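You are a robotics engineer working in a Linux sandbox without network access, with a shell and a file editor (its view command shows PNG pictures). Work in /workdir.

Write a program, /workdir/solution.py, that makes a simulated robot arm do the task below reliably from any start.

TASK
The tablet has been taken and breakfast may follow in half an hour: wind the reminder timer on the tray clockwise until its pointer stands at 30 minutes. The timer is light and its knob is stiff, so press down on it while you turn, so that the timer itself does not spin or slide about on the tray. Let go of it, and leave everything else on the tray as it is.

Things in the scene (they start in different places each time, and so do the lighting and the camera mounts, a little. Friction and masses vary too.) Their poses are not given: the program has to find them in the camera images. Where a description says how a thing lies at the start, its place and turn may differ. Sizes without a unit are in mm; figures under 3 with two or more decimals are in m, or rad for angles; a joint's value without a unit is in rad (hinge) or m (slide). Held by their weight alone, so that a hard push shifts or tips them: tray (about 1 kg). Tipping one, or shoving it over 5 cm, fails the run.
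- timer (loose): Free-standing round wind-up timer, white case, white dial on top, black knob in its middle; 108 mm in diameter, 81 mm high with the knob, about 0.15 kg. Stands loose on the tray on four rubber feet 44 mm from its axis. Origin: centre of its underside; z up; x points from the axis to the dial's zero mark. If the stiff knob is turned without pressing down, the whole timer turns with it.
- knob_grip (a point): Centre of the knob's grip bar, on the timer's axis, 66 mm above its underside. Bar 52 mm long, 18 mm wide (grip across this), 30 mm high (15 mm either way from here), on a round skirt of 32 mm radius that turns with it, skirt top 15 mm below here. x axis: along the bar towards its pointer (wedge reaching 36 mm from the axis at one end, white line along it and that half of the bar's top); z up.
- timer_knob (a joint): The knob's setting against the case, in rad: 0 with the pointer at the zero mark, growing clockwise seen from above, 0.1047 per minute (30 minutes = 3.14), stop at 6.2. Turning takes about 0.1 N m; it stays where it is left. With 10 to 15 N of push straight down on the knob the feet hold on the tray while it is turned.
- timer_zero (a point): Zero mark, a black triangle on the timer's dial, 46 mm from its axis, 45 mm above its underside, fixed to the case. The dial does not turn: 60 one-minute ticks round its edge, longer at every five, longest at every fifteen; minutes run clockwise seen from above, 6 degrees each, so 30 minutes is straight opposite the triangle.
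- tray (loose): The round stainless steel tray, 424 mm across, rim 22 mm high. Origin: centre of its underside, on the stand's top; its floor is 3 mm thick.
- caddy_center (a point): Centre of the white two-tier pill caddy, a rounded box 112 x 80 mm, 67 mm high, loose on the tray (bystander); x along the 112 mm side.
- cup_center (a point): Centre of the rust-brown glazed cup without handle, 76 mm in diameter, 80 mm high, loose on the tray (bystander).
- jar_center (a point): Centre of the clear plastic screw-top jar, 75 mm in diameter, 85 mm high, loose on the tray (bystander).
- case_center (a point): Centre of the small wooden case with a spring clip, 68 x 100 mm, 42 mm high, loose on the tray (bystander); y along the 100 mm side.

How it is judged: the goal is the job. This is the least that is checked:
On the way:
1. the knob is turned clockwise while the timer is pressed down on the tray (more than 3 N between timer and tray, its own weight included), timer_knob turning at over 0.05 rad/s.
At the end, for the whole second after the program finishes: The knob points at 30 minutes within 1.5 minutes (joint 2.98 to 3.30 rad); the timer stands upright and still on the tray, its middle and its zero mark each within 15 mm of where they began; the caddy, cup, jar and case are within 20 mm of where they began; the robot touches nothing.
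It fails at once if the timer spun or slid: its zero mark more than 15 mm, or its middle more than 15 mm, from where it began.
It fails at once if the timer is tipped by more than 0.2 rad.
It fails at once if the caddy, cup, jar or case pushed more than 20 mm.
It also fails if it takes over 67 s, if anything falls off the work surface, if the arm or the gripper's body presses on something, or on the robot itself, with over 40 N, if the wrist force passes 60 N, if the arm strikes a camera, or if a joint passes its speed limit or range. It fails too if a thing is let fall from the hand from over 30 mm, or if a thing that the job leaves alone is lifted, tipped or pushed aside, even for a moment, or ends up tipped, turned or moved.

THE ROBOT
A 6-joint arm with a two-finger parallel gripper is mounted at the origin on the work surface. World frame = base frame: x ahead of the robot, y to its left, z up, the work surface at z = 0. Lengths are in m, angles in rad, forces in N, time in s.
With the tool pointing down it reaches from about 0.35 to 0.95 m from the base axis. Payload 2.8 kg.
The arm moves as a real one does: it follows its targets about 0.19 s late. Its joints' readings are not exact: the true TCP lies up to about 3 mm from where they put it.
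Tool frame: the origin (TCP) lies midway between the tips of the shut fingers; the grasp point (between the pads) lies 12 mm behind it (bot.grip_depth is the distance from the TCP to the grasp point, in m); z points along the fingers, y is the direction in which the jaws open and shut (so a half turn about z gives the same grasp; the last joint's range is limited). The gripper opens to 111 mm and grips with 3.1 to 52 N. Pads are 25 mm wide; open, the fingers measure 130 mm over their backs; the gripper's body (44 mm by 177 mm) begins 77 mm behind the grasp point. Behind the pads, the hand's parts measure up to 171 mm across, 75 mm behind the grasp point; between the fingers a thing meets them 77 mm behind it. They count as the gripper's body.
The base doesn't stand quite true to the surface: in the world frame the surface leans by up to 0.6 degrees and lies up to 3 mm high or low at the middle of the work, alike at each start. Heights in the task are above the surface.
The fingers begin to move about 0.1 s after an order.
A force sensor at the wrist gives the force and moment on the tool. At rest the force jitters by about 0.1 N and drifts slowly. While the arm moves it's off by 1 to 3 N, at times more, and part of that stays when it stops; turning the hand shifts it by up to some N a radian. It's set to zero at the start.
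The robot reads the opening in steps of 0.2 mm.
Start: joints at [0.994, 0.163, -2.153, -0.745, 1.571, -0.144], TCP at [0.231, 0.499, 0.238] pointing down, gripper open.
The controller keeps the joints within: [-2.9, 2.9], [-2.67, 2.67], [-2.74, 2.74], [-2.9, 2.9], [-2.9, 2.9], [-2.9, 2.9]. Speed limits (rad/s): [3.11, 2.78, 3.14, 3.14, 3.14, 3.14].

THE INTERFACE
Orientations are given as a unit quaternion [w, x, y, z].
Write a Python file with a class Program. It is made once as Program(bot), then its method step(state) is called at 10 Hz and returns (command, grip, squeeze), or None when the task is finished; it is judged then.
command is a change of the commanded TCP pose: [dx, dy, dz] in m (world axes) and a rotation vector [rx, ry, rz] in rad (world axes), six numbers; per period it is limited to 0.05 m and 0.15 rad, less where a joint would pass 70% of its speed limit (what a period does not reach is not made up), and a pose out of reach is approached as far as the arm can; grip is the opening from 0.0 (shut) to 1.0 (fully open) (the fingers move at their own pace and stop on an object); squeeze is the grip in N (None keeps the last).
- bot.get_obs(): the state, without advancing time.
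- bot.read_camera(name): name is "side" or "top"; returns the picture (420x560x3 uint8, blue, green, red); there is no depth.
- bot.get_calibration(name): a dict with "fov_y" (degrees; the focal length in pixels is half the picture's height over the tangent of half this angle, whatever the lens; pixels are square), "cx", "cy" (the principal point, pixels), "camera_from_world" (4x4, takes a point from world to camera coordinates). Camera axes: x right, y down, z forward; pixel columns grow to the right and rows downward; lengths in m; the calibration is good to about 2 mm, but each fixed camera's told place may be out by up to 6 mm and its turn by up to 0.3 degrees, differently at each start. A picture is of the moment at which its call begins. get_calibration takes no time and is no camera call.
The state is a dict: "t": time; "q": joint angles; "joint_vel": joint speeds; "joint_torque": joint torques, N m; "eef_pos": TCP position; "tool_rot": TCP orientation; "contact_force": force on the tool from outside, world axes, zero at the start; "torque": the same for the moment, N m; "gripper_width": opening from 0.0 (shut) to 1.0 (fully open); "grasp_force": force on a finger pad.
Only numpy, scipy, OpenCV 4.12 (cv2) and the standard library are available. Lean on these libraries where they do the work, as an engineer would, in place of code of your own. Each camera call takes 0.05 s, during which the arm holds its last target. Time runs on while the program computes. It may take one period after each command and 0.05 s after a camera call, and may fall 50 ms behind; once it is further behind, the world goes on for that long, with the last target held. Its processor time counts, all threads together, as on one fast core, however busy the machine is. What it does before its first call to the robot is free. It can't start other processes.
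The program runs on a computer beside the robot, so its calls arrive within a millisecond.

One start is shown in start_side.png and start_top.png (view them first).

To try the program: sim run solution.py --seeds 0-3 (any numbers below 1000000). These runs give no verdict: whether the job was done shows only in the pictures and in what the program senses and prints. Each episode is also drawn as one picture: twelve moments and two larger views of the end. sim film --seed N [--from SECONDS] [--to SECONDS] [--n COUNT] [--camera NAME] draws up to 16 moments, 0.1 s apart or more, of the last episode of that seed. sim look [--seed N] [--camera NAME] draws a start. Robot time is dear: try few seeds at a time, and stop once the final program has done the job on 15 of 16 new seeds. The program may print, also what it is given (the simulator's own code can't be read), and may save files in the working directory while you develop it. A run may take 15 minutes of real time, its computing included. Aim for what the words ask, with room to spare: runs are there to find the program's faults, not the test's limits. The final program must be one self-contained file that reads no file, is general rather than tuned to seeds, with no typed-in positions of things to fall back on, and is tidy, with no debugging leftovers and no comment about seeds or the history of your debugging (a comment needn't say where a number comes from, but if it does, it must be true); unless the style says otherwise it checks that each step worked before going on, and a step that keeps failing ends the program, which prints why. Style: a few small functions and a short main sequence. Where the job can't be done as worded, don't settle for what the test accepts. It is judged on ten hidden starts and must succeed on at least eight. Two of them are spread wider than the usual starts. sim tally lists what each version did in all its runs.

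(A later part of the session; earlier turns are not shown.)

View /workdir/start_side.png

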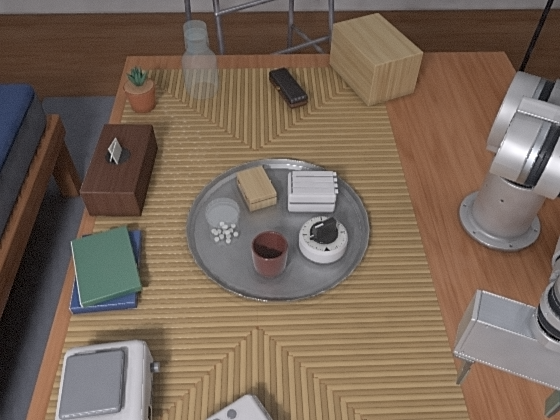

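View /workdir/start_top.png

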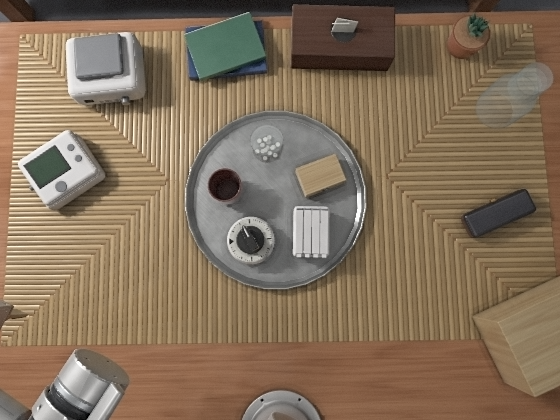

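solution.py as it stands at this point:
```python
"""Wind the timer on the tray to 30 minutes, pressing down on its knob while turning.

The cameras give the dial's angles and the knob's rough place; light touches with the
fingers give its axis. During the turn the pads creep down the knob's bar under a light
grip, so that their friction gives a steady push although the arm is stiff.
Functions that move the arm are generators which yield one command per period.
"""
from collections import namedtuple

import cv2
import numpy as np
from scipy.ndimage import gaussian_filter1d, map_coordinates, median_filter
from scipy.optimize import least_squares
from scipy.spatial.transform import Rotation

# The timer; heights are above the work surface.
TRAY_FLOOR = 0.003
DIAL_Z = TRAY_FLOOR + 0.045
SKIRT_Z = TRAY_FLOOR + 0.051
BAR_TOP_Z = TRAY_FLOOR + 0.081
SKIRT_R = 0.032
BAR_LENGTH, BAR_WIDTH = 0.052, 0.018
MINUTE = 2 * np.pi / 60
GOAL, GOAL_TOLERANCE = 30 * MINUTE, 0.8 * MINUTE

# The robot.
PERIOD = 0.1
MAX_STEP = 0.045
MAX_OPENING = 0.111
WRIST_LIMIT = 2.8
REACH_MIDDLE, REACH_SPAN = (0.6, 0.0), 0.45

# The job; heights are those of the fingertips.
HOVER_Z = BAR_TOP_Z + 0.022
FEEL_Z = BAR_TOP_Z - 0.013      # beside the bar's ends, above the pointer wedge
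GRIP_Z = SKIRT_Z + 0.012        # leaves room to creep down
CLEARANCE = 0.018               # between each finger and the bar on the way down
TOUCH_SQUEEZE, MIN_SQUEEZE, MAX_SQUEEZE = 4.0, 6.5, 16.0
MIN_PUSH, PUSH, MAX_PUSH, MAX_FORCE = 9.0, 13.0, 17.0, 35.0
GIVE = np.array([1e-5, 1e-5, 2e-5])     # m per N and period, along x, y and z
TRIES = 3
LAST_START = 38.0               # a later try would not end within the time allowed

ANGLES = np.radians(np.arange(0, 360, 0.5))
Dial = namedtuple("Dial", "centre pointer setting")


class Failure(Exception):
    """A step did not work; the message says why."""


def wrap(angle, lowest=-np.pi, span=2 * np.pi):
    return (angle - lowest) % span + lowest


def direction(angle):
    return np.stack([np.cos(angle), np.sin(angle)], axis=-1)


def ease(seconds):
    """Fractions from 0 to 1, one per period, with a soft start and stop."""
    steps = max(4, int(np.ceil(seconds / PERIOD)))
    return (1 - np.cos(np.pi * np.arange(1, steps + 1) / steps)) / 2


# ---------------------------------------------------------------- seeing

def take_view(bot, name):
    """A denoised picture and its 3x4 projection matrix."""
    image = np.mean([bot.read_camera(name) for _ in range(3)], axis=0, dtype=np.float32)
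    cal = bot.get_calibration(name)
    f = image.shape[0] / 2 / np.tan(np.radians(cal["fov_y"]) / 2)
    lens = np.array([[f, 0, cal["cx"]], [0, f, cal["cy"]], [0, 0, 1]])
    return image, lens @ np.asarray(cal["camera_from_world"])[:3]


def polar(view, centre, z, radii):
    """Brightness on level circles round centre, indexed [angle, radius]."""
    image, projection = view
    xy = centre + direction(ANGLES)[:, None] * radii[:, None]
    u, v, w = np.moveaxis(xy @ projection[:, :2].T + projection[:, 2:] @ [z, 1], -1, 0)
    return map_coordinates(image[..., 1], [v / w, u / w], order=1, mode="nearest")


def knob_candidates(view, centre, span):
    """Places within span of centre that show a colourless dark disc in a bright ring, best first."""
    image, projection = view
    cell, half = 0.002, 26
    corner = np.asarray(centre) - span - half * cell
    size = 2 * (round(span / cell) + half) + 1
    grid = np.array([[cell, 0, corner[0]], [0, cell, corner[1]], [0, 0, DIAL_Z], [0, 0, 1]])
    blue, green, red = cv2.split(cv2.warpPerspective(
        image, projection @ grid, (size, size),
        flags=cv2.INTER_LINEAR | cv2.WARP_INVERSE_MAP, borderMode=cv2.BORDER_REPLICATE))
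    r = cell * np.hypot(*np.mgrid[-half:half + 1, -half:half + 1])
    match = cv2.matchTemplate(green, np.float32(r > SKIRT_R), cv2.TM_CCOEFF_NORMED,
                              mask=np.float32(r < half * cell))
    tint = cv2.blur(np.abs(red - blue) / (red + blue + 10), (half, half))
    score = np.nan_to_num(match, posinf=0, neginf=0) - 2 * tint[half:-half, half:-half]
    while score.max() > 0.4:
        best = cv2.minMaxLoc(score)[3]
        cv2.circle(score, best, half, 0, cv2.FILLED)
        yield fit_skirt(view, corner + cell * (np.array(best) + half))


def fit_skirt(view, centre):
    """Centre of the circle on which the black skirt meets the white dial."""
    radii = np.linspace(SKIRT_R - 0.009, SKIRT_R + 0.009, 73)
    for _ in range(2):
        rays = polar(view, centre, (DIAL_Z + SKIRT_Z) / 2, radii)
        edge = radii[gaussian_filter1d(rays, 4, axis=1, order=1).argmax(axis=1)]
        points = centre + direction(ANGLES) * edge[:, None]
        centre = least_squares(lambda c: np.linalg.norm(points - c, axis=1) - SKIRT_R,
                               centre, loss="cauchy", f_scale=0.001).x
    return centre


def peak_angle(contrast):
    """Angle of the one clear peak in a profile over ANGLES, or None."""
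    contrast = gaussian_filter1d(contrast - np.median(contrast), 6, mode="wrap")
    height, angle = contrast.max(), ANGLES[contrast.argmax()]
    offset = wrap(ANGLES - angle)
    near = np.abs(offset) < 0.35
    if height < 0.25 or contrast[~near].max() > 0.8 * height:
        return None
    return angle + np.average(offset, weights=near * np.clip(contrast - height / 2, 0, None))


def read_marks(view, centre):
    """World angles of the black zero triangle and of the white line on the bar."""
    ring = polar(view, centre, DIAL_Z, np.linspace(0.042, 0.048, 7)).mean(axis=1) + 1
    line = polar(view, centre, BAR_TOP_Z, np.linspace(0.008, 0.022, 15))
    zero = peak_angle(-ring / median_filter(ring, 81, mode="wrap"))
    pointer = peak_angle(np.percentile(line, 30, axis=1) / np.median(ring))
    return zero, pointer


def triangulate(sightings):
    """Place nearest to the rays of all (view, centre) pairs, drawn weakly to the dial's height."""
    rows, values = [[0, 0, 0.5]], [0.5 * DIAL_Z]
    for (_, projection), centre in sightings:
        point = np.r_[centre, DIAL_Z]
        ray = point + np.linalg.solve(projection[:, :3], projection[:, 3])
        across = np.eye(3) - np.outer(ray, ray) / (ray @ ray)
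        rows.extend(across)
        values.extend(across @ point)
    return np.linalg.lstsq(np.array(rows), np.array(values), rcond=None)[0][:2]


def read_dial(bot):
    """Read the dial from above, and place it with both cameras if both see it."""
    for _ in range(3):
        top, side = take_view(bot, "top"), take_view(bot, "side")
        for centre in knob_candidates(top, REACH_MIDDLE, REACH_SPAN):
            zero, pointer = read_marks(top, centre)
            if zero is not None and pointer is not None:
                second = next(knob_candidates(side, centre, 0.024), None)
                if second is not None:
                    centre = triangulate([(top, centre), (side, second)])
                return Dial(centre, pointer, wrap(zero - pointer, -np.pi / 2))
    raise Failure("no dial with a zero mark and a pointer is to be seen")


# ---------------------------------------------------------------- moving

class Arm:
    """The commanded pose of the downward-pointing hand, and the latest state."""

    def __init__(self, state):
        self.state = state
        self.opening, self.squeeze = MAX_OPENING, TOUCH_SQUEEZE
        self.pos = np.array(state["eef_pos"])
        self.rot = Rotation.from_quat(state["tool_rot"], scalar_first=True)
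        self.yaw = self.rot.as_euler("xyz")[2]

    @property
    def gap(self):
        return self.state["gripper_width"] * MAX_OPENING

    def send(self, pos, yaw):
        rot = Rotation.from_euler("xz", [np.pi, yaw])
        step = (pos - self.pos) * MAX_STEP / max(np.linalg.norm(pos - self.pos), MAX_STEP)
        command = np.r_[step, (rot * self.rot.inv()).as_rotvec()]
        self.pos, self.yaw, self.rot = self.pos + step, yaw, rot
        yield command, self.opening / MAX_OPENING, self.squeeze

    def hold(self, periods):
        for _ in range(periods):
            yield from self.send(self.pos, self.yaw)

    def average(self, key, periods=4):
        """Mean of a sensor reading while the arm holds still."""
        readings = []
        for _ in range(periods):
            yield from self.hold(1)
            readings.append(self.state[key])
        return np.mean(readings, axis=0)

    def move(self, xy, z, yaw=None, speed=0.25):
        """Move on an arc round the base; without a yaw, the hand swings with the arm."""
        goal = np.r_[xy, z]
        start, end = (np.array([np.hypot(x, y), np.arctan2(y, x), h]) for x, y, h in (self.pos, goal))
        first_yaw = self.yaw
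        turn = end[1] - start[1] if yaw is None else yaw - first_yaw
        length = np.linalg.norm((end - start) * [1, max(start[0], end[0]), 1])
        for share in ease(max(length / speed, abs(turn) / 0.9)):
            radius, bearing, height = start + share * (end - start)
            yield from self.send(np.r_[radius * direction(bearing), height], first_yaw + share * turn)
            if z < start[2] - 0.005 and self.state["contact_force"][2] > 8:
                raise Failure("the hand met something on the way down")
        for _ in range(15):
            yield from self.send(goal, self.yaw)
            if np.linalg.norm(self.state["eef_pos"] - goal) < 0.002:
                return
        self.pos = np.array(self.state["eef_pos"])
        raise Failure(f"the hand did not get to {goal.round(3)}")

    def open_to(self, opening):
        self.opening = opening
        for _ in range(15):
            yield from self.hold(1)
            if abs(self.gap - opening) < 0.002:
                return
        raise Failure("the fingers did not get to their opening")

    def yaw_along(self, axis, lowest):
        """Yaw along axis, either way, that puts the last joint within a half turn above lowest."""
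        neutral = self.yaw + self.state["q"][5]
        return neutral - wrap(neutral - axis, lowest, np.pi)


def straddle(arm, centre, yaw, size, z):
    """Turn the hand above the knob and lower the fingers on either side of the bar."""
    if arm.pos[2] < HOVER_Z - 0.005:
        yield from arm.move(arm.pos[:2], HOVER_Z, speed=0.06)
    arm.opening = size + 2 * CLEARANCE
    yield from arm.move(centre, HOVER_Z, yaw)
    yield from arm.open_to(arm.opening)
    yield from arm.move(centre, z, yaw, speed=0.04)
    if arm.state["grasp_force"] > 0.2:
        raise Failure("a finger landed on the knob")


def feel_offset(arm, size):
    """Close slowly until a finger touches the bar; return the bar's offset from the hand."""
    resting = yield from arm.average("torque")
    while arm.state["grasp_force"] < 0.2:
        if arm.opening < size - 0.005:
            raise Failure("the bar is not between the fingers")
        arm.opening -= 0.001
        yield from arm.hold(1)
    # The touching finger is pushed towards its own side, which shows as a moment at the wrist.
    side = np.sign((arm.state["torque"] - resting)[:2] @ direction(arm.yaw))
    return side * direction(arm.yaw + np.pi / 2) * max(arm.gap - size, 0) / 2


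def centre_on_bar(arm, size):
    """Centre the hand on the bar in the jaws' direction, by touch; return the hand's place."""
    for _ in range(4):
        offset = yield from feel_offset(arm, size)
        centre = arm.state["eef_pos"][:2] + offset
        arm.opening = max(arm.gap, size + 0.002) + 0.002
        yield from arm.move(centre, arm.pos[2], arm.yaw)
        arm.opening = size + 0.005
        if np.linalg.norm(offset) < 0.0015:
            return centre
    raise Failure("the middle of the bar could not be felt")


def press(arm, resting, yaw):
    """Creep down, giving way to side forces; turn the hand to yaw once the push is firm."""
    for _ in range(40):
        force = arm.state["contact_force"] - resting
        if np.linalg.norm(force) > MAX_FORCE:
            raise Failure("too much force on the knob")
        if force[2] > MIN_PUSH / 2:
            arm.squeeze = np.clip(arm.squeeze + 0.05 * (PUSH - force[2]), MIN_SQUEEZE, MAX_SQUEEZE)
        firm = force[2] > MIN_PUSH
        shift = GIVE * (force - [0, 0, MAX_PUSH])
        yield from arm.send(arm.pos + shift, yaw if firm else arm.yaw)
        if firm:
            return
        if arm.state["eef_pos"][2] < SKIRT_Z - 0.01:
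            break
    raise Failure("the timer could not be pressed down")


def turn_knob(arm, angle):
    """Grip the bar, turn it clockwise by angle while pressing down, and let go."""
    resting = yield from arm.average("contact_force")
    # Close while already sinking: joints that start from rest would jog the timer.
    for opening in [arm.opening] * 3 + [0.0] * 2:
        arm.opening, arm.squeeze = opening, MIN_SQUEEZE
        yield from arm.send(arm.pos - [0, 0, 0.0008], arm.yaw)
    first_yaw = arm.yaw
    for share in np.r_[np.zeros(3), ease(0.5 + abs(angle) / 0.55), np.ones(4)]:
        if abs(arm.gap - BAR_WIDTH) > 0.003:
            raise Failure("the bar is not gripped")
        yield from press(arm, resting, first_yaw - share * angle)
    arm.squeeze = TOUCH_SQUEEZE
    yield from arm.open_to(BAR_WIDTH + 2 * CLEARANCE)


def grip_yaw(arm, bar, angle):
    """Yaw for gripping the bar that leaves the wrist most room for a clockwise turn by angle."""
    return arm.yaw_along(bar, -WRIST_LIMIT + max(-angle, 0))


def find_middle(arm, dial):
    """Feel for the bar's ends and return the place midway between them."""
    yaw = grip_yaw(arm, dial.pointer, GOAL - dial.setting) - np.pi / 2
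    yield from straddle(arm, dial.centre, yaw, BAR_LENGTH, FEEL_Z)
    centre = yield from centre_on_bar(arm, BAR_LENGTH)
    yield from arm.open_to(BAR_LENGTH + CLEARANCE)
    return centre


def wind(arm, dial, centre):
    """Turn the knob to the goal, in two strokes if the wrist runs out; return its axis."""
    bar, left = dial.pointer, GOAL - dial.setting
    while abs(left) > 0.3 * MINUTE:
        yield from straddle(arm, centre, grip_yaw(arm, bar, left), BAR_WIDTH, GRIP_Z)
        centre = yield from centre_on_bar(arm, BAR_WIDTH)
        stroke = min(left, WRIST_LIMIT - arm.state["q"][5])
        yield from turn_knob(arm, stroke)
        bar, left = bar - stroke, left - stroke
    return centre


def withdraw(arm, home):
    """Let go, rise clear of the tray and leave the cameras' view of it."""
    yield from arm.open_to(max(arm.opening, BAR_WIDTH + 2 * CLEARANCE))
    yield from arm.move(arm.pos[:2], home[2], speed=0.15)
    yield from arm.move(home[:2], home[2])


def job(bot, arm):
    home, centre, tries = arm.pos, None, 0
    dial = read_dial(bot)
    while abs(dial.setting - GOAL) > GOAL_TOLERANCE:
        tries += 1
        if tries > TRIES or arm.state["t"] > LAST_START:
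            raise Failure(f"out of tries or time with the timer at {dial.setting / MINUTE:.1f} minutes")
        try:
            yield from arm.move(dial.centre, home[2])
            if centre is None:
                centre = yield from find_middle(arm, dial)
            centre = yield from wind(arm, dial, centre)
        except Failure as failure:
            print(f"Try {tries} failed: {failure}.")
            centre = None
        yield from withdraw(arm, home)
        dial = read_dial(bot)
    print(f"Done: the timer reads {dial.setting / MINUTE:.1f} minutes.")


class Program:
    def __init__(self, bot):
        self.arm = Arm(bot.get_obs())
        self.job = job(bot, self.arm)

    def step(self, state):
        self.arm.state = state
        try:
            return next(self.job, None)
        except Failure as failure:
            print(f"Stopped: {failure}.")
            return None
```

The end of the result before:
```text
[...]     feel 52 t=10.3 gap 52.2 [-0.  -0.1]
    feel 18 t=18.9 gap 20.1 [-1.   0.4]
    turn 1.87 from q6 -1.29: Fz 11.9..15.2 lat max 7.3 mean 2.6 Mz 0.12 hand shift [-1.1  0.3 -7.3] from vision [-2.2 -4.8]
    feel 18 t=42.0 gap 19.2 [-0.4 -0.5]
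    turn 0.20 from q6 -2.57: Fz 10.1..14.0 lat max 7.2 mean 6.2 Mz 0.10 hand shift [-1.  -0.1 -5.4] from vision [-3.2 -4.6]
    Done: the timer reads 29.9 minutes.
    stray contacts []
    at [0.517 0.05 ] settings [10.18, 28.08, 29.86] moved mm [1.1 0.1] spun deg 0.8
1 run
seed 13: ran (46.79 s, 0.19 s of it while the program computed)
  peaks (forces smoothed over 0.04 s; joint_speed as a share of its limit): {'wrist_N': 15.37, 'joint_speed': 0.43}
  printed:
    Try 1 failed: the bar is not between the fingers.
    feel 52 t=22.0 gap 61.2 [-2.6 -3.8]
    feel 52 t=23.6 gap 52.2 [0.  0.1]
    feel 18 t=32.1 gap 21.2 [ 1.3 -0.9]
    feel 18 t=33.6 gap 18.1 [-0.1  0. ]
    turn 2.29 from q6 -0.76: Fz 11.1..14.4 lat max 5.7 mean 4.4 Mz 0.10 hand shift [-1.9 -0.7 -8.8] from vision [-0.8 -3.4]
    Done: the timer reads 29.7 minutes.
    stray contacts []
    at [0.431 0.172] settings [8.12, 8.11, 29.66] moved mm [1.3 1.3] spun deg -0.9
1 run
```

```bash
cd /workdir; python3 - <<'E'
s=open('solution.py').read()
def rep(a,b):
    global s
    assert s.count(a)==1,a
    s=s.replace(a,b)
rep('''    dial = read_dial(bot)
    while''','''    first = dial = read_dial(bot)
    while''')
rep('''    print(f"Done: the timer reads {dial.setting / MINUTE:.1f} minutes.")
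''','''    slide = np.linalg.norm(dial.centre - first.centre)
    spin = wrap(dial.pointer + dial.setting - first.pointer - first.setting)
    print(f"The timer reads {dial.setting / MINUTE:.1f} minutes; "
          f"its case moved {1000 * slide:.1f} mm and turned {np.degrees(spin):.1f} degrees.")
''')
rep('''Dial = namedtuple(''','''# centre: x, y of the axis; pointer: its world angle; setting: its clockwise angle from zero.
Dial = namedtuple(''')
rep('''def wrap(angle, lowest=-np.pi, span=2 * np.pi):
''','''def wrap(angle, lowest=-np.pi, span=2 * np.pi):
    """The equivalent angle in [lowest, lowest + span)."""
''')
rep('''def job(bot, arm):
''','''def job(bot, arm):
    """Look, wind and look again, until the dial reads 30 minutes."""
''')
rep("REACH_MIDDLE, REACH_SPAN = (0.6, 0.0), 0.45","REACH_MIDDLE, REACH_SPAN = (0.6, 0.0), 0.45     # the square searched for the timer")
rep("# a later try would not end within the time allowed","# a later correction might not end in the time allowed")
open('solution.py','w').write(s)
E
cat solution.py; sim run solution.py --seeds 2000-2007 | grep -v -e printed
```

```text
"""Wind the timer on the tray to 30 minutes, pressing down on its knob while turning.

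The cameras give the dial's angles and the knob's rough place; light touches with the
fingers give its axis. During the turn the pads creep down the knob's bar under a light
grip, so that their friction gives a steady push although the arm is stiff.
Functions that move the arm are generators which yield one command per period.
"""
from collections import namedtuple

import cv2
import numpy as np
from scipy.ndimage import gaussian_filter1d, map_coordinates, median_filter
from scipy.optimize import least_squares
from scipy.spatial.transform import Rotation

# The timer; heights are above the work surface.
TRAY_FLOOR = 0.003
DIAL_Z = TRAY_FLOOR + 0.045
SKIRT_Z = TRAY_FLOOR + 0.051
BAR_TOP_Z = TRAY_FLOOR + 0.081
SKIRT_R = 0.032
BAR_LENGTH, BAR_WIDTH = 0.052, 0.018
MINUTE = 2 * np.pi / 60
GOAL, GOAL_TOLERANCE = 30 * MINUTE, 0.8 * MINUTE

# The robot.
PERIOD = 0.1
MAX_STEP = 0.045
MAX_OPENING = 0.111
WRIST_LIMIT = 2.8
REACH_MIDDLE, REACH_SPAN = (0.6, 0.0), 0.45     # the square searched for the timer

# The job; heights are those of the fingertips.
HOVER_Z = BAR_TOP_Z + 0.022
FEEL_Z = BAR_TOP_Z - 0.013      # beside the bar's ends, above the pointer wedge
GRIP_Z = SKIRT_Z + 0.012        # leaves room to creep down
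CLEARANCE = 0.018               # between each finger and the bar on the way down
TOUCH_SQUEEZE, MIN_SQUEEZE, MAX_SQUEEZE = 4.0, 6.5, 16.0
MIN_PUSH, PUSH, MAX_PUSH, MAX_FORCE = 9.0, 13.0, 17.0, 35.0
GIVE = np.array([1e-5, 1e-5, 2e-5])     # m per N and period, along x, y and z
TRIES = 3
LAST_START = 38.0               # a later correction might not end in the time allowed

ANGLES = np.radians(np.arange(0, 360, 0.5))
# centre: x, y of the axis; pointer: its world angle; setting: its clockwise angle from zero.
Dial = namedtuple("Dial", "centre pointer setting")


class Failure(Exception):
    """A step did not work; the message says why."""


def wrap(angle, lowest=-np.pi, span=2 * np.pi):
    """The equivalent angle in [lowest, lowest + span)."""
    return (angle - lowest) % span + lowest


def direction(angle):
    return np.stack([np.cos(angle), np.sin(angle)], axis=-1)


def ease(seconds):
    """Fractions from 0 to 1, one per period, with a soft start and stop."""
    steps = max(4, int(np.ceil(seconds / PERIOD)))
    return (1 - np.cos(np.pi * np.arange(1, steps + 1) / steps)) / 2


# ---------------------------------------------------------------- seeing

def take_view(bot, name):
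    """A denoised picture and its 3x4 projection matrix."""
    image = np.mean([bot.read_camera(name) for _ in range(3)], axis=0, dtype=np.float32)
    cal = bot.get_calibration(name)
    f = image.shape[0] / 2 / np.tan(np.radians(cal["fov_y"]) / 2)
    lens = np.array([[f, 0, cal["cx"]], [0, f, cal["cy"]], [0, 0, 1]])
    return image, lens @ np.asarray(cal["camera_from_world"])[:3]


def polar(view, centre, z, radii):
    """Brightness on level circles round centre, indexed [angle, radius]."""
    image, projection = view
    xy = centre + direction(ANGLES)[:, None] * radii[:, None]
    u, v, w = np.moveaxis(xy @ projection[:, :2].T + projection[:, 2:] @ [z, 1], -1, 0)
    return map_coordinates(image[..., 1], [v / w, u / w], order=1, mode="nearest")


def knob_candidates(view, centre, span):
    """Places within span of centre that show a colourless dark disc in a bright ring, best first."""
    image, projection = view
    cell, half = 0.002, 26
    corner = np.asarray(centre) - span - half * cell
    size = 2 * (round(span / cell) + half) + 1
    grid = np.array([[cell, 0, corner[0]], [0, cell, corner[1]], [0, 0, DIAL_Z], [0, 0, 1]])
    blue, green, red = cv2.split(cv2.warpPerspective(
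        image, projection @ grid, (size, size),
        flags=cv2.INTER_LINEAR | cv2.WARP_INVERSE_MAP, borderMode=cv2.BORDER_REPLICATE))
    r = cell * np.hypot(*np.mgrid[-half:half + 1, -half:half + 1])
    match = cv2.matchTemplate(green, np.float32(r > SKIRT_R), cv2.TM_CCOEFF_NORMED,
                              mask=np.float32(r < half * cell))
    tint = cv2.blur(np.abs(red - blue) / (red + blue + 10), (half, half))
    score = np.nan_to_num(match, posinf=0, neginf=0) - 2 * tint[half:-half, half:-half]
    while score.max() > 0.4:
        best = cv2.minMaxLoc(score)[3]
        cv2.circle(score, best, half, 0, cv2.FILLED)
        yield fit_skirt(view, corner + cell * (np.array(best) + half))


def fit_skirt(view, centre):
    """Centre of the circle on which the black skirt meets the white dial."""
    radii = np.linspace(SKIRT_R - 0.009, SKIRT_R + 0.009, 73)
    for _ in range(2):
        rays = polar(view, centre, (DIAL_Z + SKIRT_Z) / 2, radii)
        edge = radii[gaussian_filter1d(rays, 4, axis=1, order=1).argmax(axis=1)]
        points = centre + direction(ANGLES) * edge[:, None]
        centre = least_squares(lambda c: np.linalg.norm(points - c, axis=1) - SKIRT_R,
                               centre, loss="cauchy", f_scale=0.001).x
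    return centre


def peak_angle(contrast):
    """Angle of the one clear peak in a profile over ANGLES, or None."""
    contrast = gaussian_filter1d(contrast - np.median(contrast), 6, mode="wrap")
    height, angle = contrast.max(), ANGLES[contrast.argmax()]
    offset = wrap(ANGLES - angle)
    near = np.abs(offset) < 0.35
    if height < 0.25 or contrast[~near].max() > 0.8 * height:
        return None
    return angle + np.average(offset, weights=near * np.clip(contrast - height / 2, 0, None))


def read_marks(view, centre):
    """World angles of the black zero triangle and of the white line on the bar."""
    ring = polar(view, centre, DIAL_Z, np.linspace(0.042, 0.048, 7)).mean(axis=1) + 1
    line = polar(view, centre, BAR_TOP_Z, np.linspace(0.008, 0.022, 15))
    zero = peak_angle(-ring / median_filter(ring, 81, mode="wrap"))
    pointer = peak_angle(np.percentile(line, 30, axis=1) / np.median(ring))
    return zero, pointer


def triangulate(sightings):
    """Place nearest to the rays of all (view, centre) pairs, drawn weakly to the dial's height."""
    rows, values = [[0, 0, 0.5]], [0.5 * DIAL_Z]
    for (_, projection), centre in sightings:
        point = np.r_[centre, DIAL_Z]
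        ray = point + np.linalg.solve(projection[:, :3], projection[:, 3])
        across = np.eye(3) - np.outer(ray, ray) / (ray @ ray)
        rows.extend(across)
        values.extend(across @ point)
    return np.linalg.lstsq(np.array(rows), np.array(values), rcond=None)[0][:2]


def read_dial(bot):
    """Read the dial from above, and place it with both cameras if both see it."""
    for _ in range(3):
        top, side = take_view(bot, "top"), take_view(bot, "side")
        for centre in knob_candidates(top, REACH_MIDDLE, REACH_SPAN):
            zero, pointer = read_marks(top, centre)
            if zero is not None and pointer is not None:
                second = next(knob_candidates(side, centre, 0.024), None)
                if second is not None:
                    centre = triangulate([(top, centre), (side, second)])
                return Dial(centre, pointer, wrap(zero - pointer, -np.pi / 2))
    raise Failure("no dial with a zero mark and a pointer is to be seen")


# ---------------------------------------------------------------- moving

class Arm:
    """The commanded pose of the downward-pointing hand, and the latest state."""

    def __init__(self, state):
        self.state = state
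        self.opening, self.squeeze = MAX_OPENING, TOUCH_SQUEEZE
        self.pos = np.array(state["eef_pos"])
        self.rot = Rotation.from_quat(state["tool_rot"], scalar_first=True)
        self.yaw = self.rot.as_euler("xyz")[2]

    @property
    def gap(self):
        return self.state["gripper_width"] * MAX_OPENING

    def send(self, pos, yaw):
        rot = Rotation.from_euler("xz", [np.pi, yaw])
        step = (pos - self.pos) * MAX_STEP / max(np.linalg.norm(pos - self.pos), MAX_STEP)
        command = np.r_[step, (rot * self.rot.inv()).as_rotvec()]
        self.pos, self.yaw, self.rot = self.pos + step, yaw, rot
        yield command, self.opening / MAX_OPENING, self.squeeze

    def hold(self, periods):
        for _ in range(periods):
            yield from self.send(self.pos, self.yaw)

    def average(self, key, periods=4):
        """Mean of a sensor reading while the arm holds still."""
        readings = []
        for _ in range(periods):
            yield from self.hold(1)
            readings.append(self.state[key])
        return np.mean(readings, axis=0)

    def move(self, xy, z, yaw=None, speed=0.25):
        """Move on an arc round the base; without a yaw, the hand swings with the arm."""
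        goal = np.r_[xy, z]
        start, end = (np.array([np.hypot(x, y), np.arctan2(y, x), h]) for x, y, h in (self.pos, goal))
        first_yaw = self.yaw
        turn = end[1] - start[1] if yaw is None else yaw - first_yaw
        length = np.linalg.norm((end - start) * [1, max(start[0], end[0]), 1])
        for share in ease(max(length / speed, abs(turn) / 0.9)):
            radius, bearing, height = start + share * (end - start)
            yield from self.send(np.r_[radius * direction(bearing), height], first_yaw + share * turn)
            if z < start[2] - 0.005 and self.state["contact_force"][2] > 8:
                raise Failure("the hand met something on the way down")
        for _ in range(15):
            yield from self.send(goal, self.yaw)
            if np.linalg.norm(self.state["eef_pos"] - goal) < 0.002:
                return
        self.pos = np.array(self.state["eef_pos"])
        raise Failure(f"the hand did not get to {goal.round(3)}")

    def open_to(self, opening):
        self.opening = opening
        for _ in range(15):
            yield from self.hold(1)
            if abs(self.gap - opening) < 0.002:
                return
        raise Failure("the fingers did not get to their opening")

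    def yaw_along(self, axis, lowest):
        """Yaw along axis, either way, that puts the last joint within a half turn above lowest."""
        neutral = self.yaw + self.state["q"][5]
        return neutral - wrap(neutral - axis, lowest, np.pi)


def straddle(arm, centre, yaw, size, z):
    """Turn the hand above the knob and lower the fingers on either side of the bar."""
    if arm.pos[2] < HOVER_Z - 0.005:
        yield from arm.move(arm.pos[:2], HOVER_Z, speed=0.06)
    arm.opening = size + 2 * CLEARANCE
    yield from arm.move(centre, HOVER_Z, yaw)
    yield from arm.open_to(arm.opening)
    yield from arm.move(centre, z, yaw, speed=0.04)
    if arm.state["grasp_force"] > 0.2:
        raise Failure("a finger landed on the knob")


def feel_offset(arm, size):
    """Close slowly until a finger touches the bar; return the bar's offset from the hand."""
    resting = yield from arm.average("torque")
    while arm.state["grasp_force"] < 0.2:
        if arm.opening < size - 0.005:
            raise Failure("the bar is not between the fingers")
        arm.opening -= 0.001
        yield from arm.hold(1)
    # The touching finger is pushed towards its own side, which shows as a moment at the wrist.
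    side = np.sign((arm.state["torque"] - resting)[:2] @ direction(arm.yaw))
    return side * direction(arm.yaw + np.pi / 2) * max(arm.gap - size, 0) / 2


def centre_on_bar(arm, size):
    """Centre the hand on the bar in the jaws' direction, by touch; return the hand's place."""
    for _ in range(4):
        offset = yield from feel_offset(arm, size)
        centre = arm.state["eef_pos"][:2] + offset
        arm.opening = max(arm.gap, size + 0.002) + 0.002
        yield from arm.move(centre, arm.pos[2], arm.yaw)
        arm.opening = size + 0.005
        if np.linalg.norm(offset) < 0.0015:
            return centre
    raise Failure("the middle of the bar could not be felt")


def press(arm, resting, yaw):
    """Creep down, giving way to side forces; turn the hand to yaw once the push is firm."""
    for _ in range(40):
        force = arm.state["contact_force"] - resting
        if np.linalg.norm(force) > MAX_FORCE:
            raise Failure("too much force on the knob")
        if force[2] > MIN_PUSH / 2:
            arm.squeeze = np.clip(arm.squeeze + 0.05 * (PUSH - force[2]), MIN_SQUEEZE, MAX_SQUEEZE)
        firm = force[2] > MIN_PUSH
        shift = GIVE * (force - [0, 0, MAX_PUSH])
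        yield from arm.send(arm.pos + shift, yaw if firm else arm.yaw)
        if firm:
            return
        if arm.state["eef_pos"][2] < SKIRT_Z - 0.01:
            break
    raise Failure("the timer could not be pressed down")


def turn_knob(arm, angle):
    """Grip the bar, turn it clockwise by angle while pressing down, and let go."""
    resting = yield from arm.average("contact_force")
    # Close while already sinking: joints that start from rest would jog the timer.
    for opening in [arm.opening] * 3 + [0.0] * 2:
        arm.opening, arm.squeeze = opening, MIN_SQUEEZE
        yield from arm.send(arm.pos - [0, 0, 0.0008], arm.yaw)
    first_yaw = arm.yaw
    for share in np.r_[np.zeros(3), ease(0.5 + abs(angle) / 0.55), np.ones(4)]:
        if abs(arm.gap - BAR_WIDTH) > 0.003:
            raise Failure("the bar is not gripped")
        yield from press(arm, resting, first_yaw - share * angle)
    arm.squeeze = TOUCH_SQUEEZE
    yield from arm.open_to(BAR_WIDTH + 2 * CLEARANCE)


def grip_yaw(arm, bar, angle):
    """Yaw for gripping the bar that leaves the wrist most room for a clockwise turn by angle."""
    return arm.yaw_along(bar, -WRIST_LIMIT + max(-angle, 0))


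def find_middle(arm, dial):
    """Feel for the bar's ends and return the place midway between them."""
    yaw = grip_yaw(arm, dial.pointer, GOAL - dial.setting) - np.pi / 2
    yield from straddle(arm, dial.centre, yaw, BAR_LENGTH, FEEL_Z)
    centre = yield from centre_on_bar(arm, BAR_LENGTH)
    yield from arm.open_to(BAR_LENGTH + CLEARANCE)
    return centre


def wind(arm, dial, centre):
    """Turn the knob to the goal, in two strokes if the wrist runs out; return its axis."""
    bar, left = dial.pointer, GOAL - dial.setting
    while abs(left) > 0.3 * MINUTE:
        yield from straddle(arm, centre, grip_yaw(arm, bar, left), BAR_WIDTH, GRIP_Z)
        centre = yield from centre_on_bar(arm, BAR_WIDTH)
        stroke = min(left, WRIST_LIMIT - arm.state["q"][5])
        yield from turn_knob(arm, stroke)
        bar, left = bar - stroke, left - stroke
    return centre


def withdraw(arm, home):
    """Let go, rise clear of the tray and leave the cameras' view of it."""
    yield from arm.open_to(max(arm.opening, BAR_WIDTH + 2 * CLEARANCE))
    yield from arm.move(arm.pos[:2], home[2], speed=0.15)
    yield from arm.move(home[:2], home[2])


def job(bot, arm):
    """Look, wind and look again, until the dial reads 30 minutes."""
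    home, centre, tries = arm.pos, None, 0
    first = dial = read_dial(bot)
    while abs(dial.setting - GOAL) > GOAL_TOLERANCE:
        tries += 1
        if tries > TRIES or arm.state["t"] > LAST_START:
            raise Failure(f"out of tries or time with the timer at {dial.setting / MINUTE:.1f} minutes")
        try:
            yield from arm.move(dial.centre, home[2])
            if centre is None:
                centre = yield from find_middle(arm, dial)
            centre = yield from wind(arm, dial, centre)
        except Failure as failure:
            print(f"Try {tries} failed: {failure}.")
            centre = None
        yield from withdraw(arm, home)
        dial = read_dial(bot)
    slide = np.linalg.norm(dial.centre - first.centre)
    spin = wrap(dial.pointer + dial.setting - first.pointer - first.setting)
    print(f"The timer reads {dial.setting / MINUTE:.1f} minutes; "
          f"its case moved {1000 * slide:.1f} mm and turned {np.degrees(spin):.1f} degrees.")


class Program:
    def __init__(self, bot):
        self.arm = Arm(bot.get_obs())
        self.job = job(bot, self.arm)

    def step(self, state):
        self.arm.state = state
        try:
            return next(self.job, None)
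        except Failure as failure:
            print(f"Stopped: {failure}.")
            return None
seed 2000: ran (33.42 s, 0.12 s of it while the program computed)
  peaks (forces smoothed over 0.04 s; joint_speed as a share of its limit): {'wrist_N': 16.03, 'joint_speed': 0.43}
    The timer reads 30.2 minutes; its case moved 1.2 mm and turned 0.8 degrees.
seed 2001: ran (35.03 s, 0.12 s of it while the program computed)
  peaks (forces smoothed over 0.04 s; joint_speed as a share of its limit): {'wrist_N': 16.73, 'joint_speed': 0.43}
    The timer reads 29.6 minutes; its case moved 1.5 mm and turned -1.0 degrees.
seed 2002: ran (32.03 s, 0.13 s of it while the program computed)
  peaks (forces smoothed over 0.04 s; joint_speed as a share of its limit): {'wrist_N': 14.04, 'joint_speed': 0.43}
    The timer reads 30.0 minutes; its case moved 1.7 mm and turned 0.1 degrees.
seed 2003: ran (34.53 s, 0.12 s of it while the program computed)
  peaks (forces smoothed over 0.04 s; joint_speed as a share of its limit): {'wrist_N': 15.6, 'joint_speed': 0.43}
    The timer reads 29.8 minutes; its case moved 1.1 mm and turned -0.1 degrees.
seed 2004: ran (33.82 s, 0.12 s of it while the program computed)
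  peaks (forces smoothed over 0.04 s; joint_speed as a share of its limit): {'wrist_N': 16.27, 'joint_speed': 0.43}
    The timer reads 29.8 minutes; its case moved 0.6 mm and turned -0.5 degrees.
seed 2005: ran (35.13 s, 0.12 s of it while the program computed)
  peaks (forces smoothed over 0.04 s; joint_speed as a share of its limit): {'wrist_N': 15.14, 'joint_speed': 0.44}
    The timer reads 30.0 minutes; its case moved 2.3 mm and turned 1.0 degrees.
seed 2006: ran (33.72 s, 0.12 s of it while the program computed)
  peaks (forces smoothed over 0.04 s; joint_speed as a share of its limit): {'wrist_N': 16.11, 'joint_speed': 0.43}
    The timer reads 29.5 minutes; its case moved 1.1 mm and turned -1.4 degrees.
seed 2007: ran (33.22 s, 0.12 s of it while the program computed)
  peaks (forces smoothed over 0.04 s; joint_speed as a share of its limit): {'wrist_N': 15.03, 'joint_speed': 0.43}
    The timer reads 29.9 minutes; its case moved 1.8 mm and turned 0.4 degrees.
seed 2000 drawn, picture: /workdir/pics/film_49_2000.png
seed 2001 drawn, picture: /workdir/pics/film_49_2001.png
seed 2002 drawn, picture: /workdir/pics/film_49_2002.png
seed 2003 drawn, picture: /workdir/pics/film_49_2003.png
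seed 2004 drawn, picture: /workdir/pics/film_49_2004.png
seed 2005 drawn, picture: /workdir/pics/film_49_2005.png
seed 2006 drawn, picture: /workdir/pics/film_49_2006.png
seed 2007 drawn, picture: /workdir/pics/film_49_2007.png
8 run
```

```bash
cd /workdir; sim run solution.py --seeds 2008-2015 | grep -v -e printed -e drawn; p=$(sim film --seed 2000 --camera top --n 2 | sed 's/picture: //'); python3 -c "
import cv2;print(cv2.imread('$p').shape, cv2.imread('pics/film_49_2000.png').shape)"; echo $p
```

```text
seed 2008: ran (31.12 s, 0.12 s of it while the program computed)
  peaks (forces smoothed over 0.04 s; joint_speed as a share of its limit): {'wrist_N': 17.2, 'joint_speed': 0.43}
    The timer reads 30.0 minutes; its case moved 1.3 mm and turned 0.5 degrees.
seed 2009: ran (31.82 s, 0.12 s of it while the program computed)
  peaks (forces smoothed over 0.04 s; joint_speed as a share of its limit): {'wrist_N': 15.38, 'joint_speed': 0.43}
    The timer reads 29.7 minutes; its case moved 1.8 mm and turned -1.1 degrees.
seed 2010: ran (34.83 s, 0.12 s of it while the program computed)
  peaks (forces smoothed over 0.04 s; joint_speed as a share of its limit): {'wrist_N': 15.25, 'joint_speed': 0.43}
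    The timer reads 30.2 minutes; its case moved 0.8 mm and turned 0.4 degrees.
seed 2011: ran (33.82 s, 0.12 s of it while the program computed)
  peaks (forces smoothed over 0.04 s; joint_speed as a share of its limit): {'wrist_N': 14.9, 'joint_speed': 0.43}
    The timer reads 29.8 minutes; its case moved 1.9 mm and turned -0.2 degrees.
seed 2012: ran (33.62 s, 0.12 s of it while the program computed)
  peaks (forces smoothed over 0.04 s; joint_speed as a share of its limit): {'wrist_N': 14.38, 'joint_speed': 0.43}
    The timer reads 29.7 minutes; its case moved 1.6 mm and turned -0.9 degrees.
seed 2013: ran (34.62 s, 0.12 s of it while the program computed)
  peaks (forces smoothed over 0.04 s; joint_speed as a share of its limit): {'wrist_N': 13.82, 'joint_speed': 0.43}
    The timer reads 29.9 minutes; its case moved 2.7 mm and turned -0.1 degrees.
seed 2014: ran (32.92 s, 0.12 s of it while the program computed)
  peaks (forces smoothed over 0.04 s; joint_speed as a share of its limit): {'wrist_N': 17.18, 'joint_speed': 0.43}
    The timer reads 29.7 minutes; its case moved 0.6 mm and turned -0.1 degrees.
seed 2015: ran (33.62 s, 0.12 s of it while the program computed)
  peaks (forces smoothed over 0.04 s; joint_speed as a share of its limit): {'wrist_N': 14.89, 'joint_speed': 0.43}
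    The timer reads 30.0 minutes; its case moved 2.5 mm and turned -0.0 degrees.
8 run
(450, 1200, 3) (1125, 1200, 3)
/workdir/pics/part_1_2000.png
```

```bash
cd /workdir; for s in $(seq 2000 2015); do cp $(sim film --seed $s --camera top --n 2 | sed 's/picture: //') looks/se_$s.png; done
python3 - <<'E'
import cv2,numpy as np
T=[];D=[]
for s in range(2000,2016):
    im=cv2.imread(f'looks/se_{s}.png');a,b=im[:,:600],im[:,600:]
    d=cv2.absdiff(cv2.GaussianBlur(a,(3,3),0),cv2.GaussianBlur(b,(3,3),0))
    sl=np.s_[80:340,130:470]
    T.append(np.hstack([b[sl],np.uint8(np.clip(d[sl]*4.,0,255))]))
T+= [T[0]*0]*2
cv2.imwrite('v.png',np.vstack([np.hstack(T[i:i+3]) for i in range(0,18,3)]))
E
sim tally | tail -20
```

View /workdir/v.png

```text
versions 1-1: 4 runs
version 2, grab.py: 12 runs, on seeds 4-15; peak wrist force 0 N, highest fall 0 mm, largest shift of a thing to be left alone 0 mm
version 3, e.py: 1 runs, on seeds 0; peak wrist force 20 N, highest fall 0 mm, largest shift of a thing to be left alone 6 mm
version 4, dbg.py: 2 runs, on seeds 0-1; peak wrist force 30 N, highest fall 0 mm, largest shift of a thing to be left alone 1 mm
version 5, dbg.py: 1 runs, on seeds 0; peak wrist force 15 N, highest fall 0 mm, largest shift of a thing to be left alone 1 mm
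version 6, dbg.py: 4 runs, on seeds 0-3; peak wrist force 17 N, highest fall 0 mm, largest shift of a thing to be left alone 2 mm
version 7, dbg.py: 8 runs, on seeds 4-11; peak wrist force 16 N, highest fall 0 mm, largest shift of a thing to be left alone 2 mm
version 8, dbg.py: 4 runs, on seeds 4-7; peak wrist force 16 N, highest fall 0 mm, largest shift of a thing to be left alone 2 mm
version 9, dbg.py: 2 runs, on seeds 5-6; peak wrist force 17 N, highest fall 0 mm, largest shift of a thing to be left alone 2 mm
version 10, i1.py: 1 runs, on seeds 6; peak wrist force 15 N, highest fall 0 mm, largest shift of a thing to be left alone 3 mm
version 11, i2.py: 1 runs, on seeds 12; peak wrist force 17 N, highest fall 0 mm, largest shift of a thing to be left alone 1 mm
version 12, i3.py: 1 runs, on seeds 13; peak wrist force 15 N, highest fall 0 mm, largest shift of a thing to be left alone 2 mm
version 13, solution.py as it stands: 16 runs, on seeds 2000-2015; peak wrist force 17 N, highest fall 0 mm, largest shift of a thing to be left alone 3 mm
```

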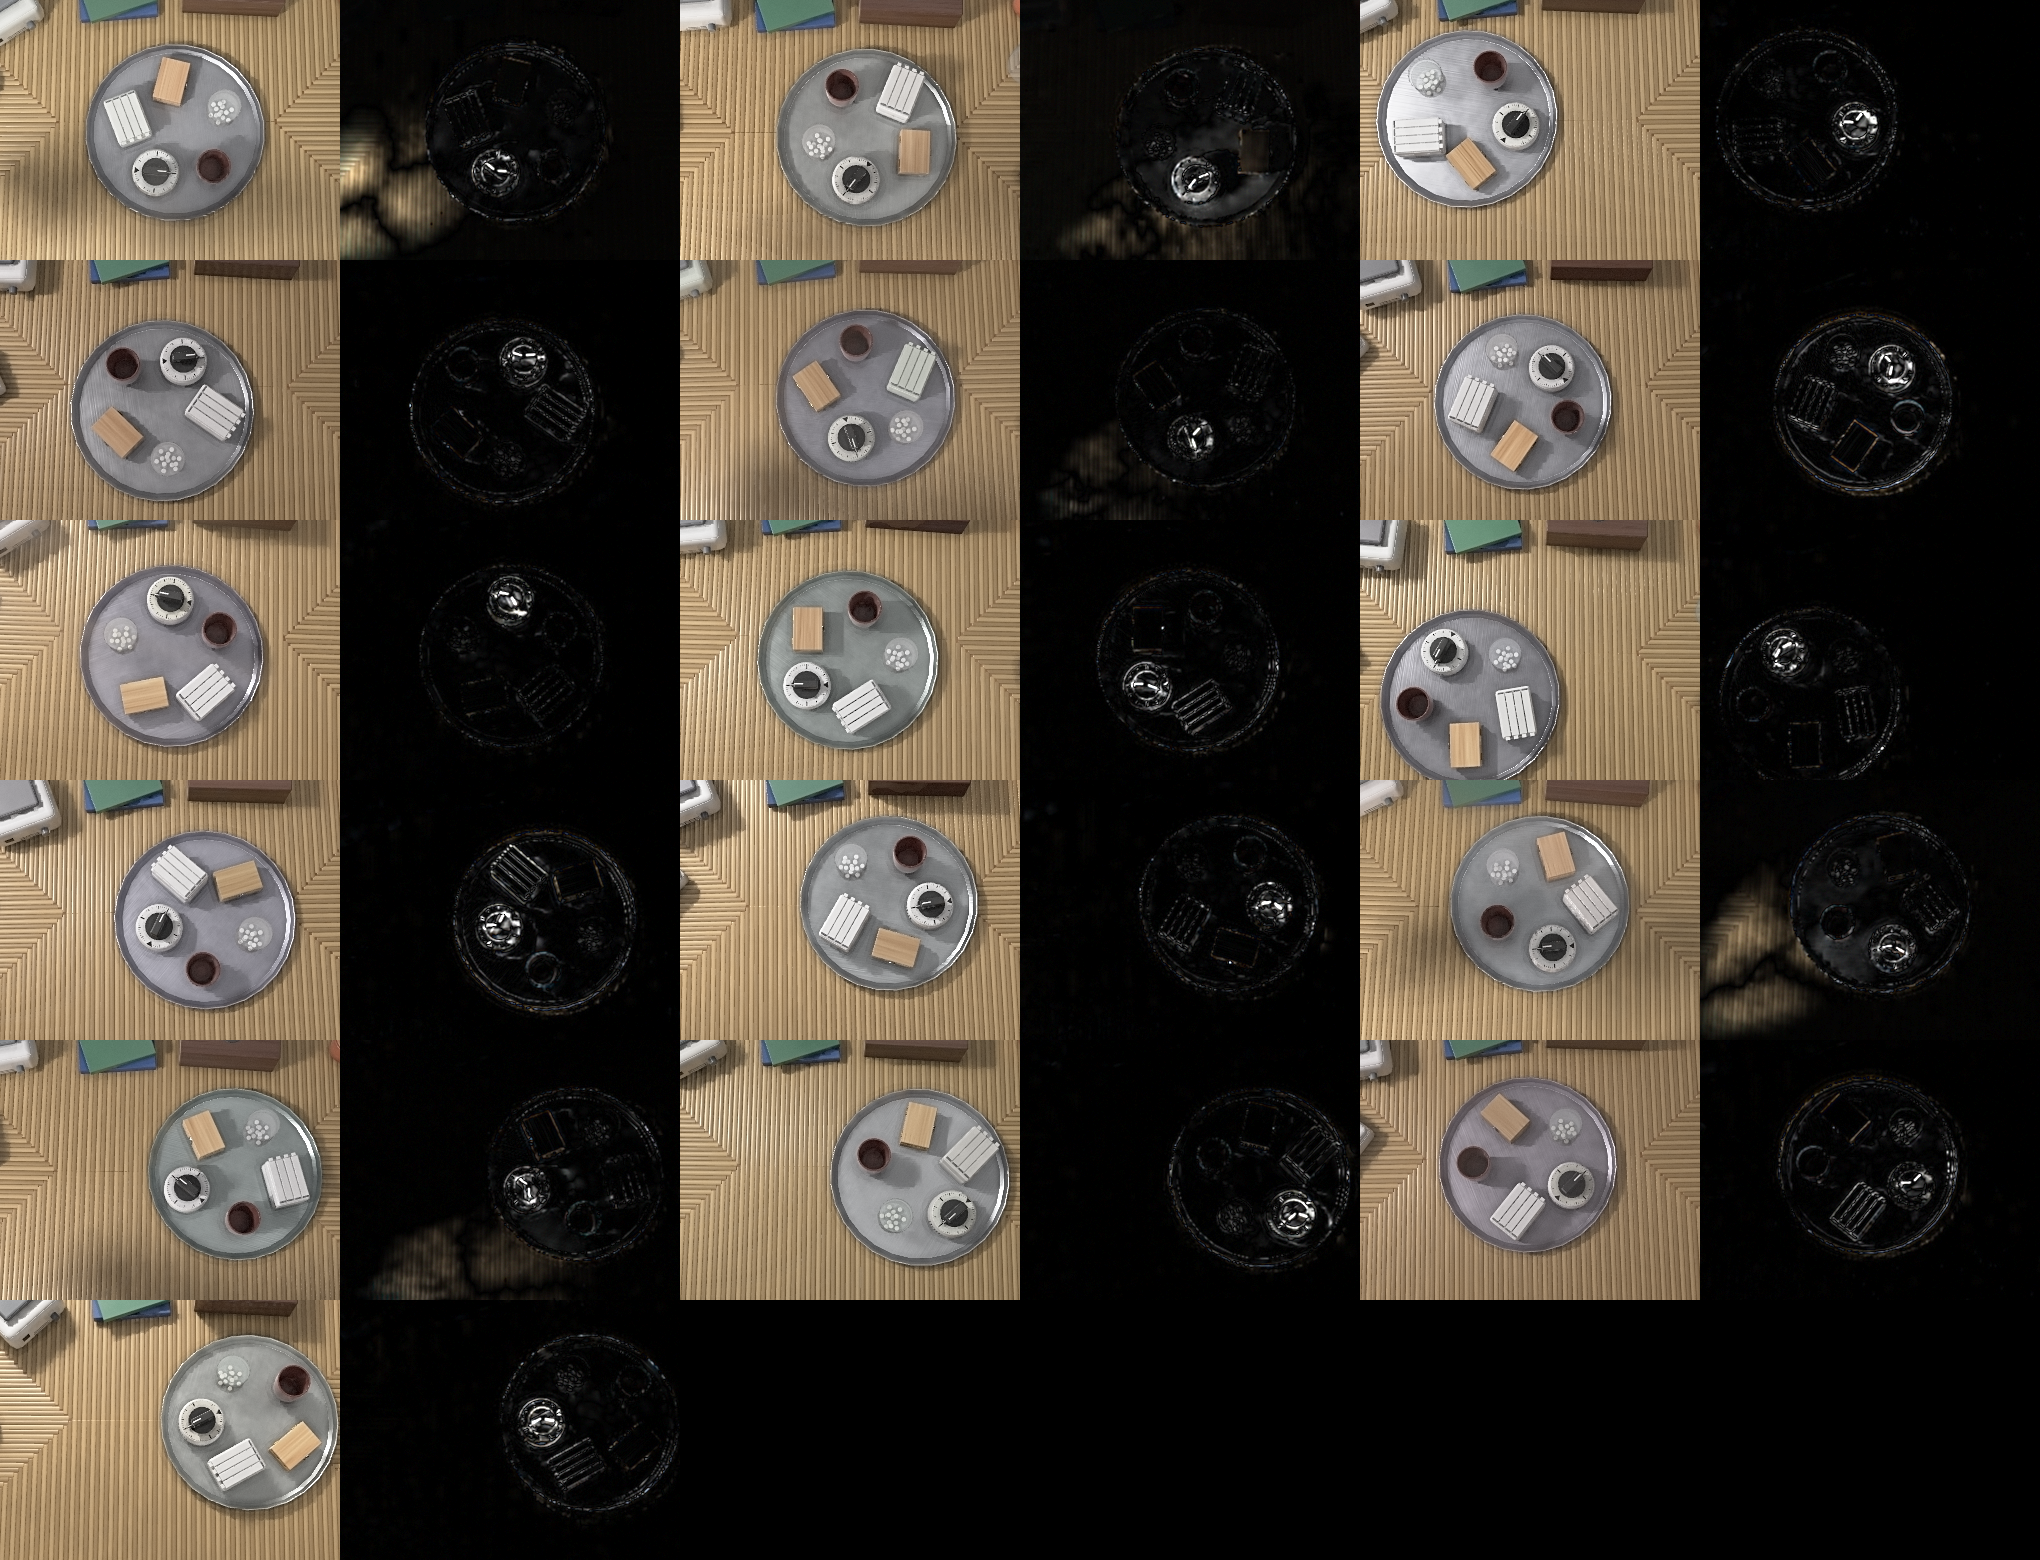

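```bash
cd /workdir; python3 - <<'E'
import cv2,numpy as np
for s in range(2000,2016):
    im=cv2.imread(f'looks/se_{s}.png');a,b=im[:,:600],im[:,600:]
    g=lambda x:cv2.cvtColor(x,cv2.COLOR_BGR2GRAY)
    sat=cv2.cvtColor(a,cv2.COLOR_BGR2HSV)[...,1];m=np.uint8(cv2.blur(sat,(5,5))<45);m[:90]=0;m[360:]=0
    n,l,st,ce=cv2.connectedComponentsWithStats(m);k=1+st[1:,4].argmax();x,y,w,h,_=st[k]
    mask=np.zeros_like(m);cv2.circle(mask,(x+w//2,y+h//2),min(w,h)//2,255,-1)
    d=cv2.blur(cv2.absdiff(g(a),g(b)).astype(np.float32),(15,15))*(mask>0);cv2.circle(mask,cv2.minMaxLoc(d)[3],42,0,-1)
    p=cv2.goodFeaturesToTrack(g(a),80,.03,5,mask=mask);q,ok,_=cv2.calcOpticalFlowPyrLK(g(a),g(b),p,None,winSize=(15,15),maxLevel=0)
    e=np.linalg.norm((q-p)[ok[:,0]>0,0],axis=1)*424/max(w,h);print(s,len(e),'median %.2f p95 %.2f mm'%(np.median(e),np.percentile(e,95)))
E
mkdir -p dev; mv *.py *.pkl *.txt v.png z.png data logs looks dev/ 2>/dev/null; mv dev/solution.py .; rm -rf __pycache__; ls; sim tally | tail -1
```

```text
2000 71 median 0.58 p95 1.02 mm
2001 56 median 0.51 p95 1.71 mm
2002 80 median 0.40 p95 0.96 mm
2003 67 median 0.74 p95 3.31 mm
2004 71 median 0.40 p95 0.91 mm
2005 80 median 1.72 p95 2.91 mm
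2006 80 median 0.28 p95 0.71 mm
2007 80 median 0.96 p95 1.85 mm
2008 80 median 0.54 p95 2.02 mm
2009 60 median 1.29 p95 2.57 mm
2010 55 median 0.50 p95 2.30 mm
2011 80 median 0.77 p95 2.57 mm
2012 71 median 0.67 p95 1.99 mm
2013 51 median 0.96 p95 1.46 mm
2014 50 median 1.68 p95 2.76 mm
2015 66 median 0.74 p95 1.49 mm
dev
pics
solution.py
start_side.png
start_top.png
version 13, solution.py as it stands: 16 runs, on seeds 2000-2015; peak wrist force 17 N, highest fall 0 mm, largest shift of a thing to be left alone 3 mm
```

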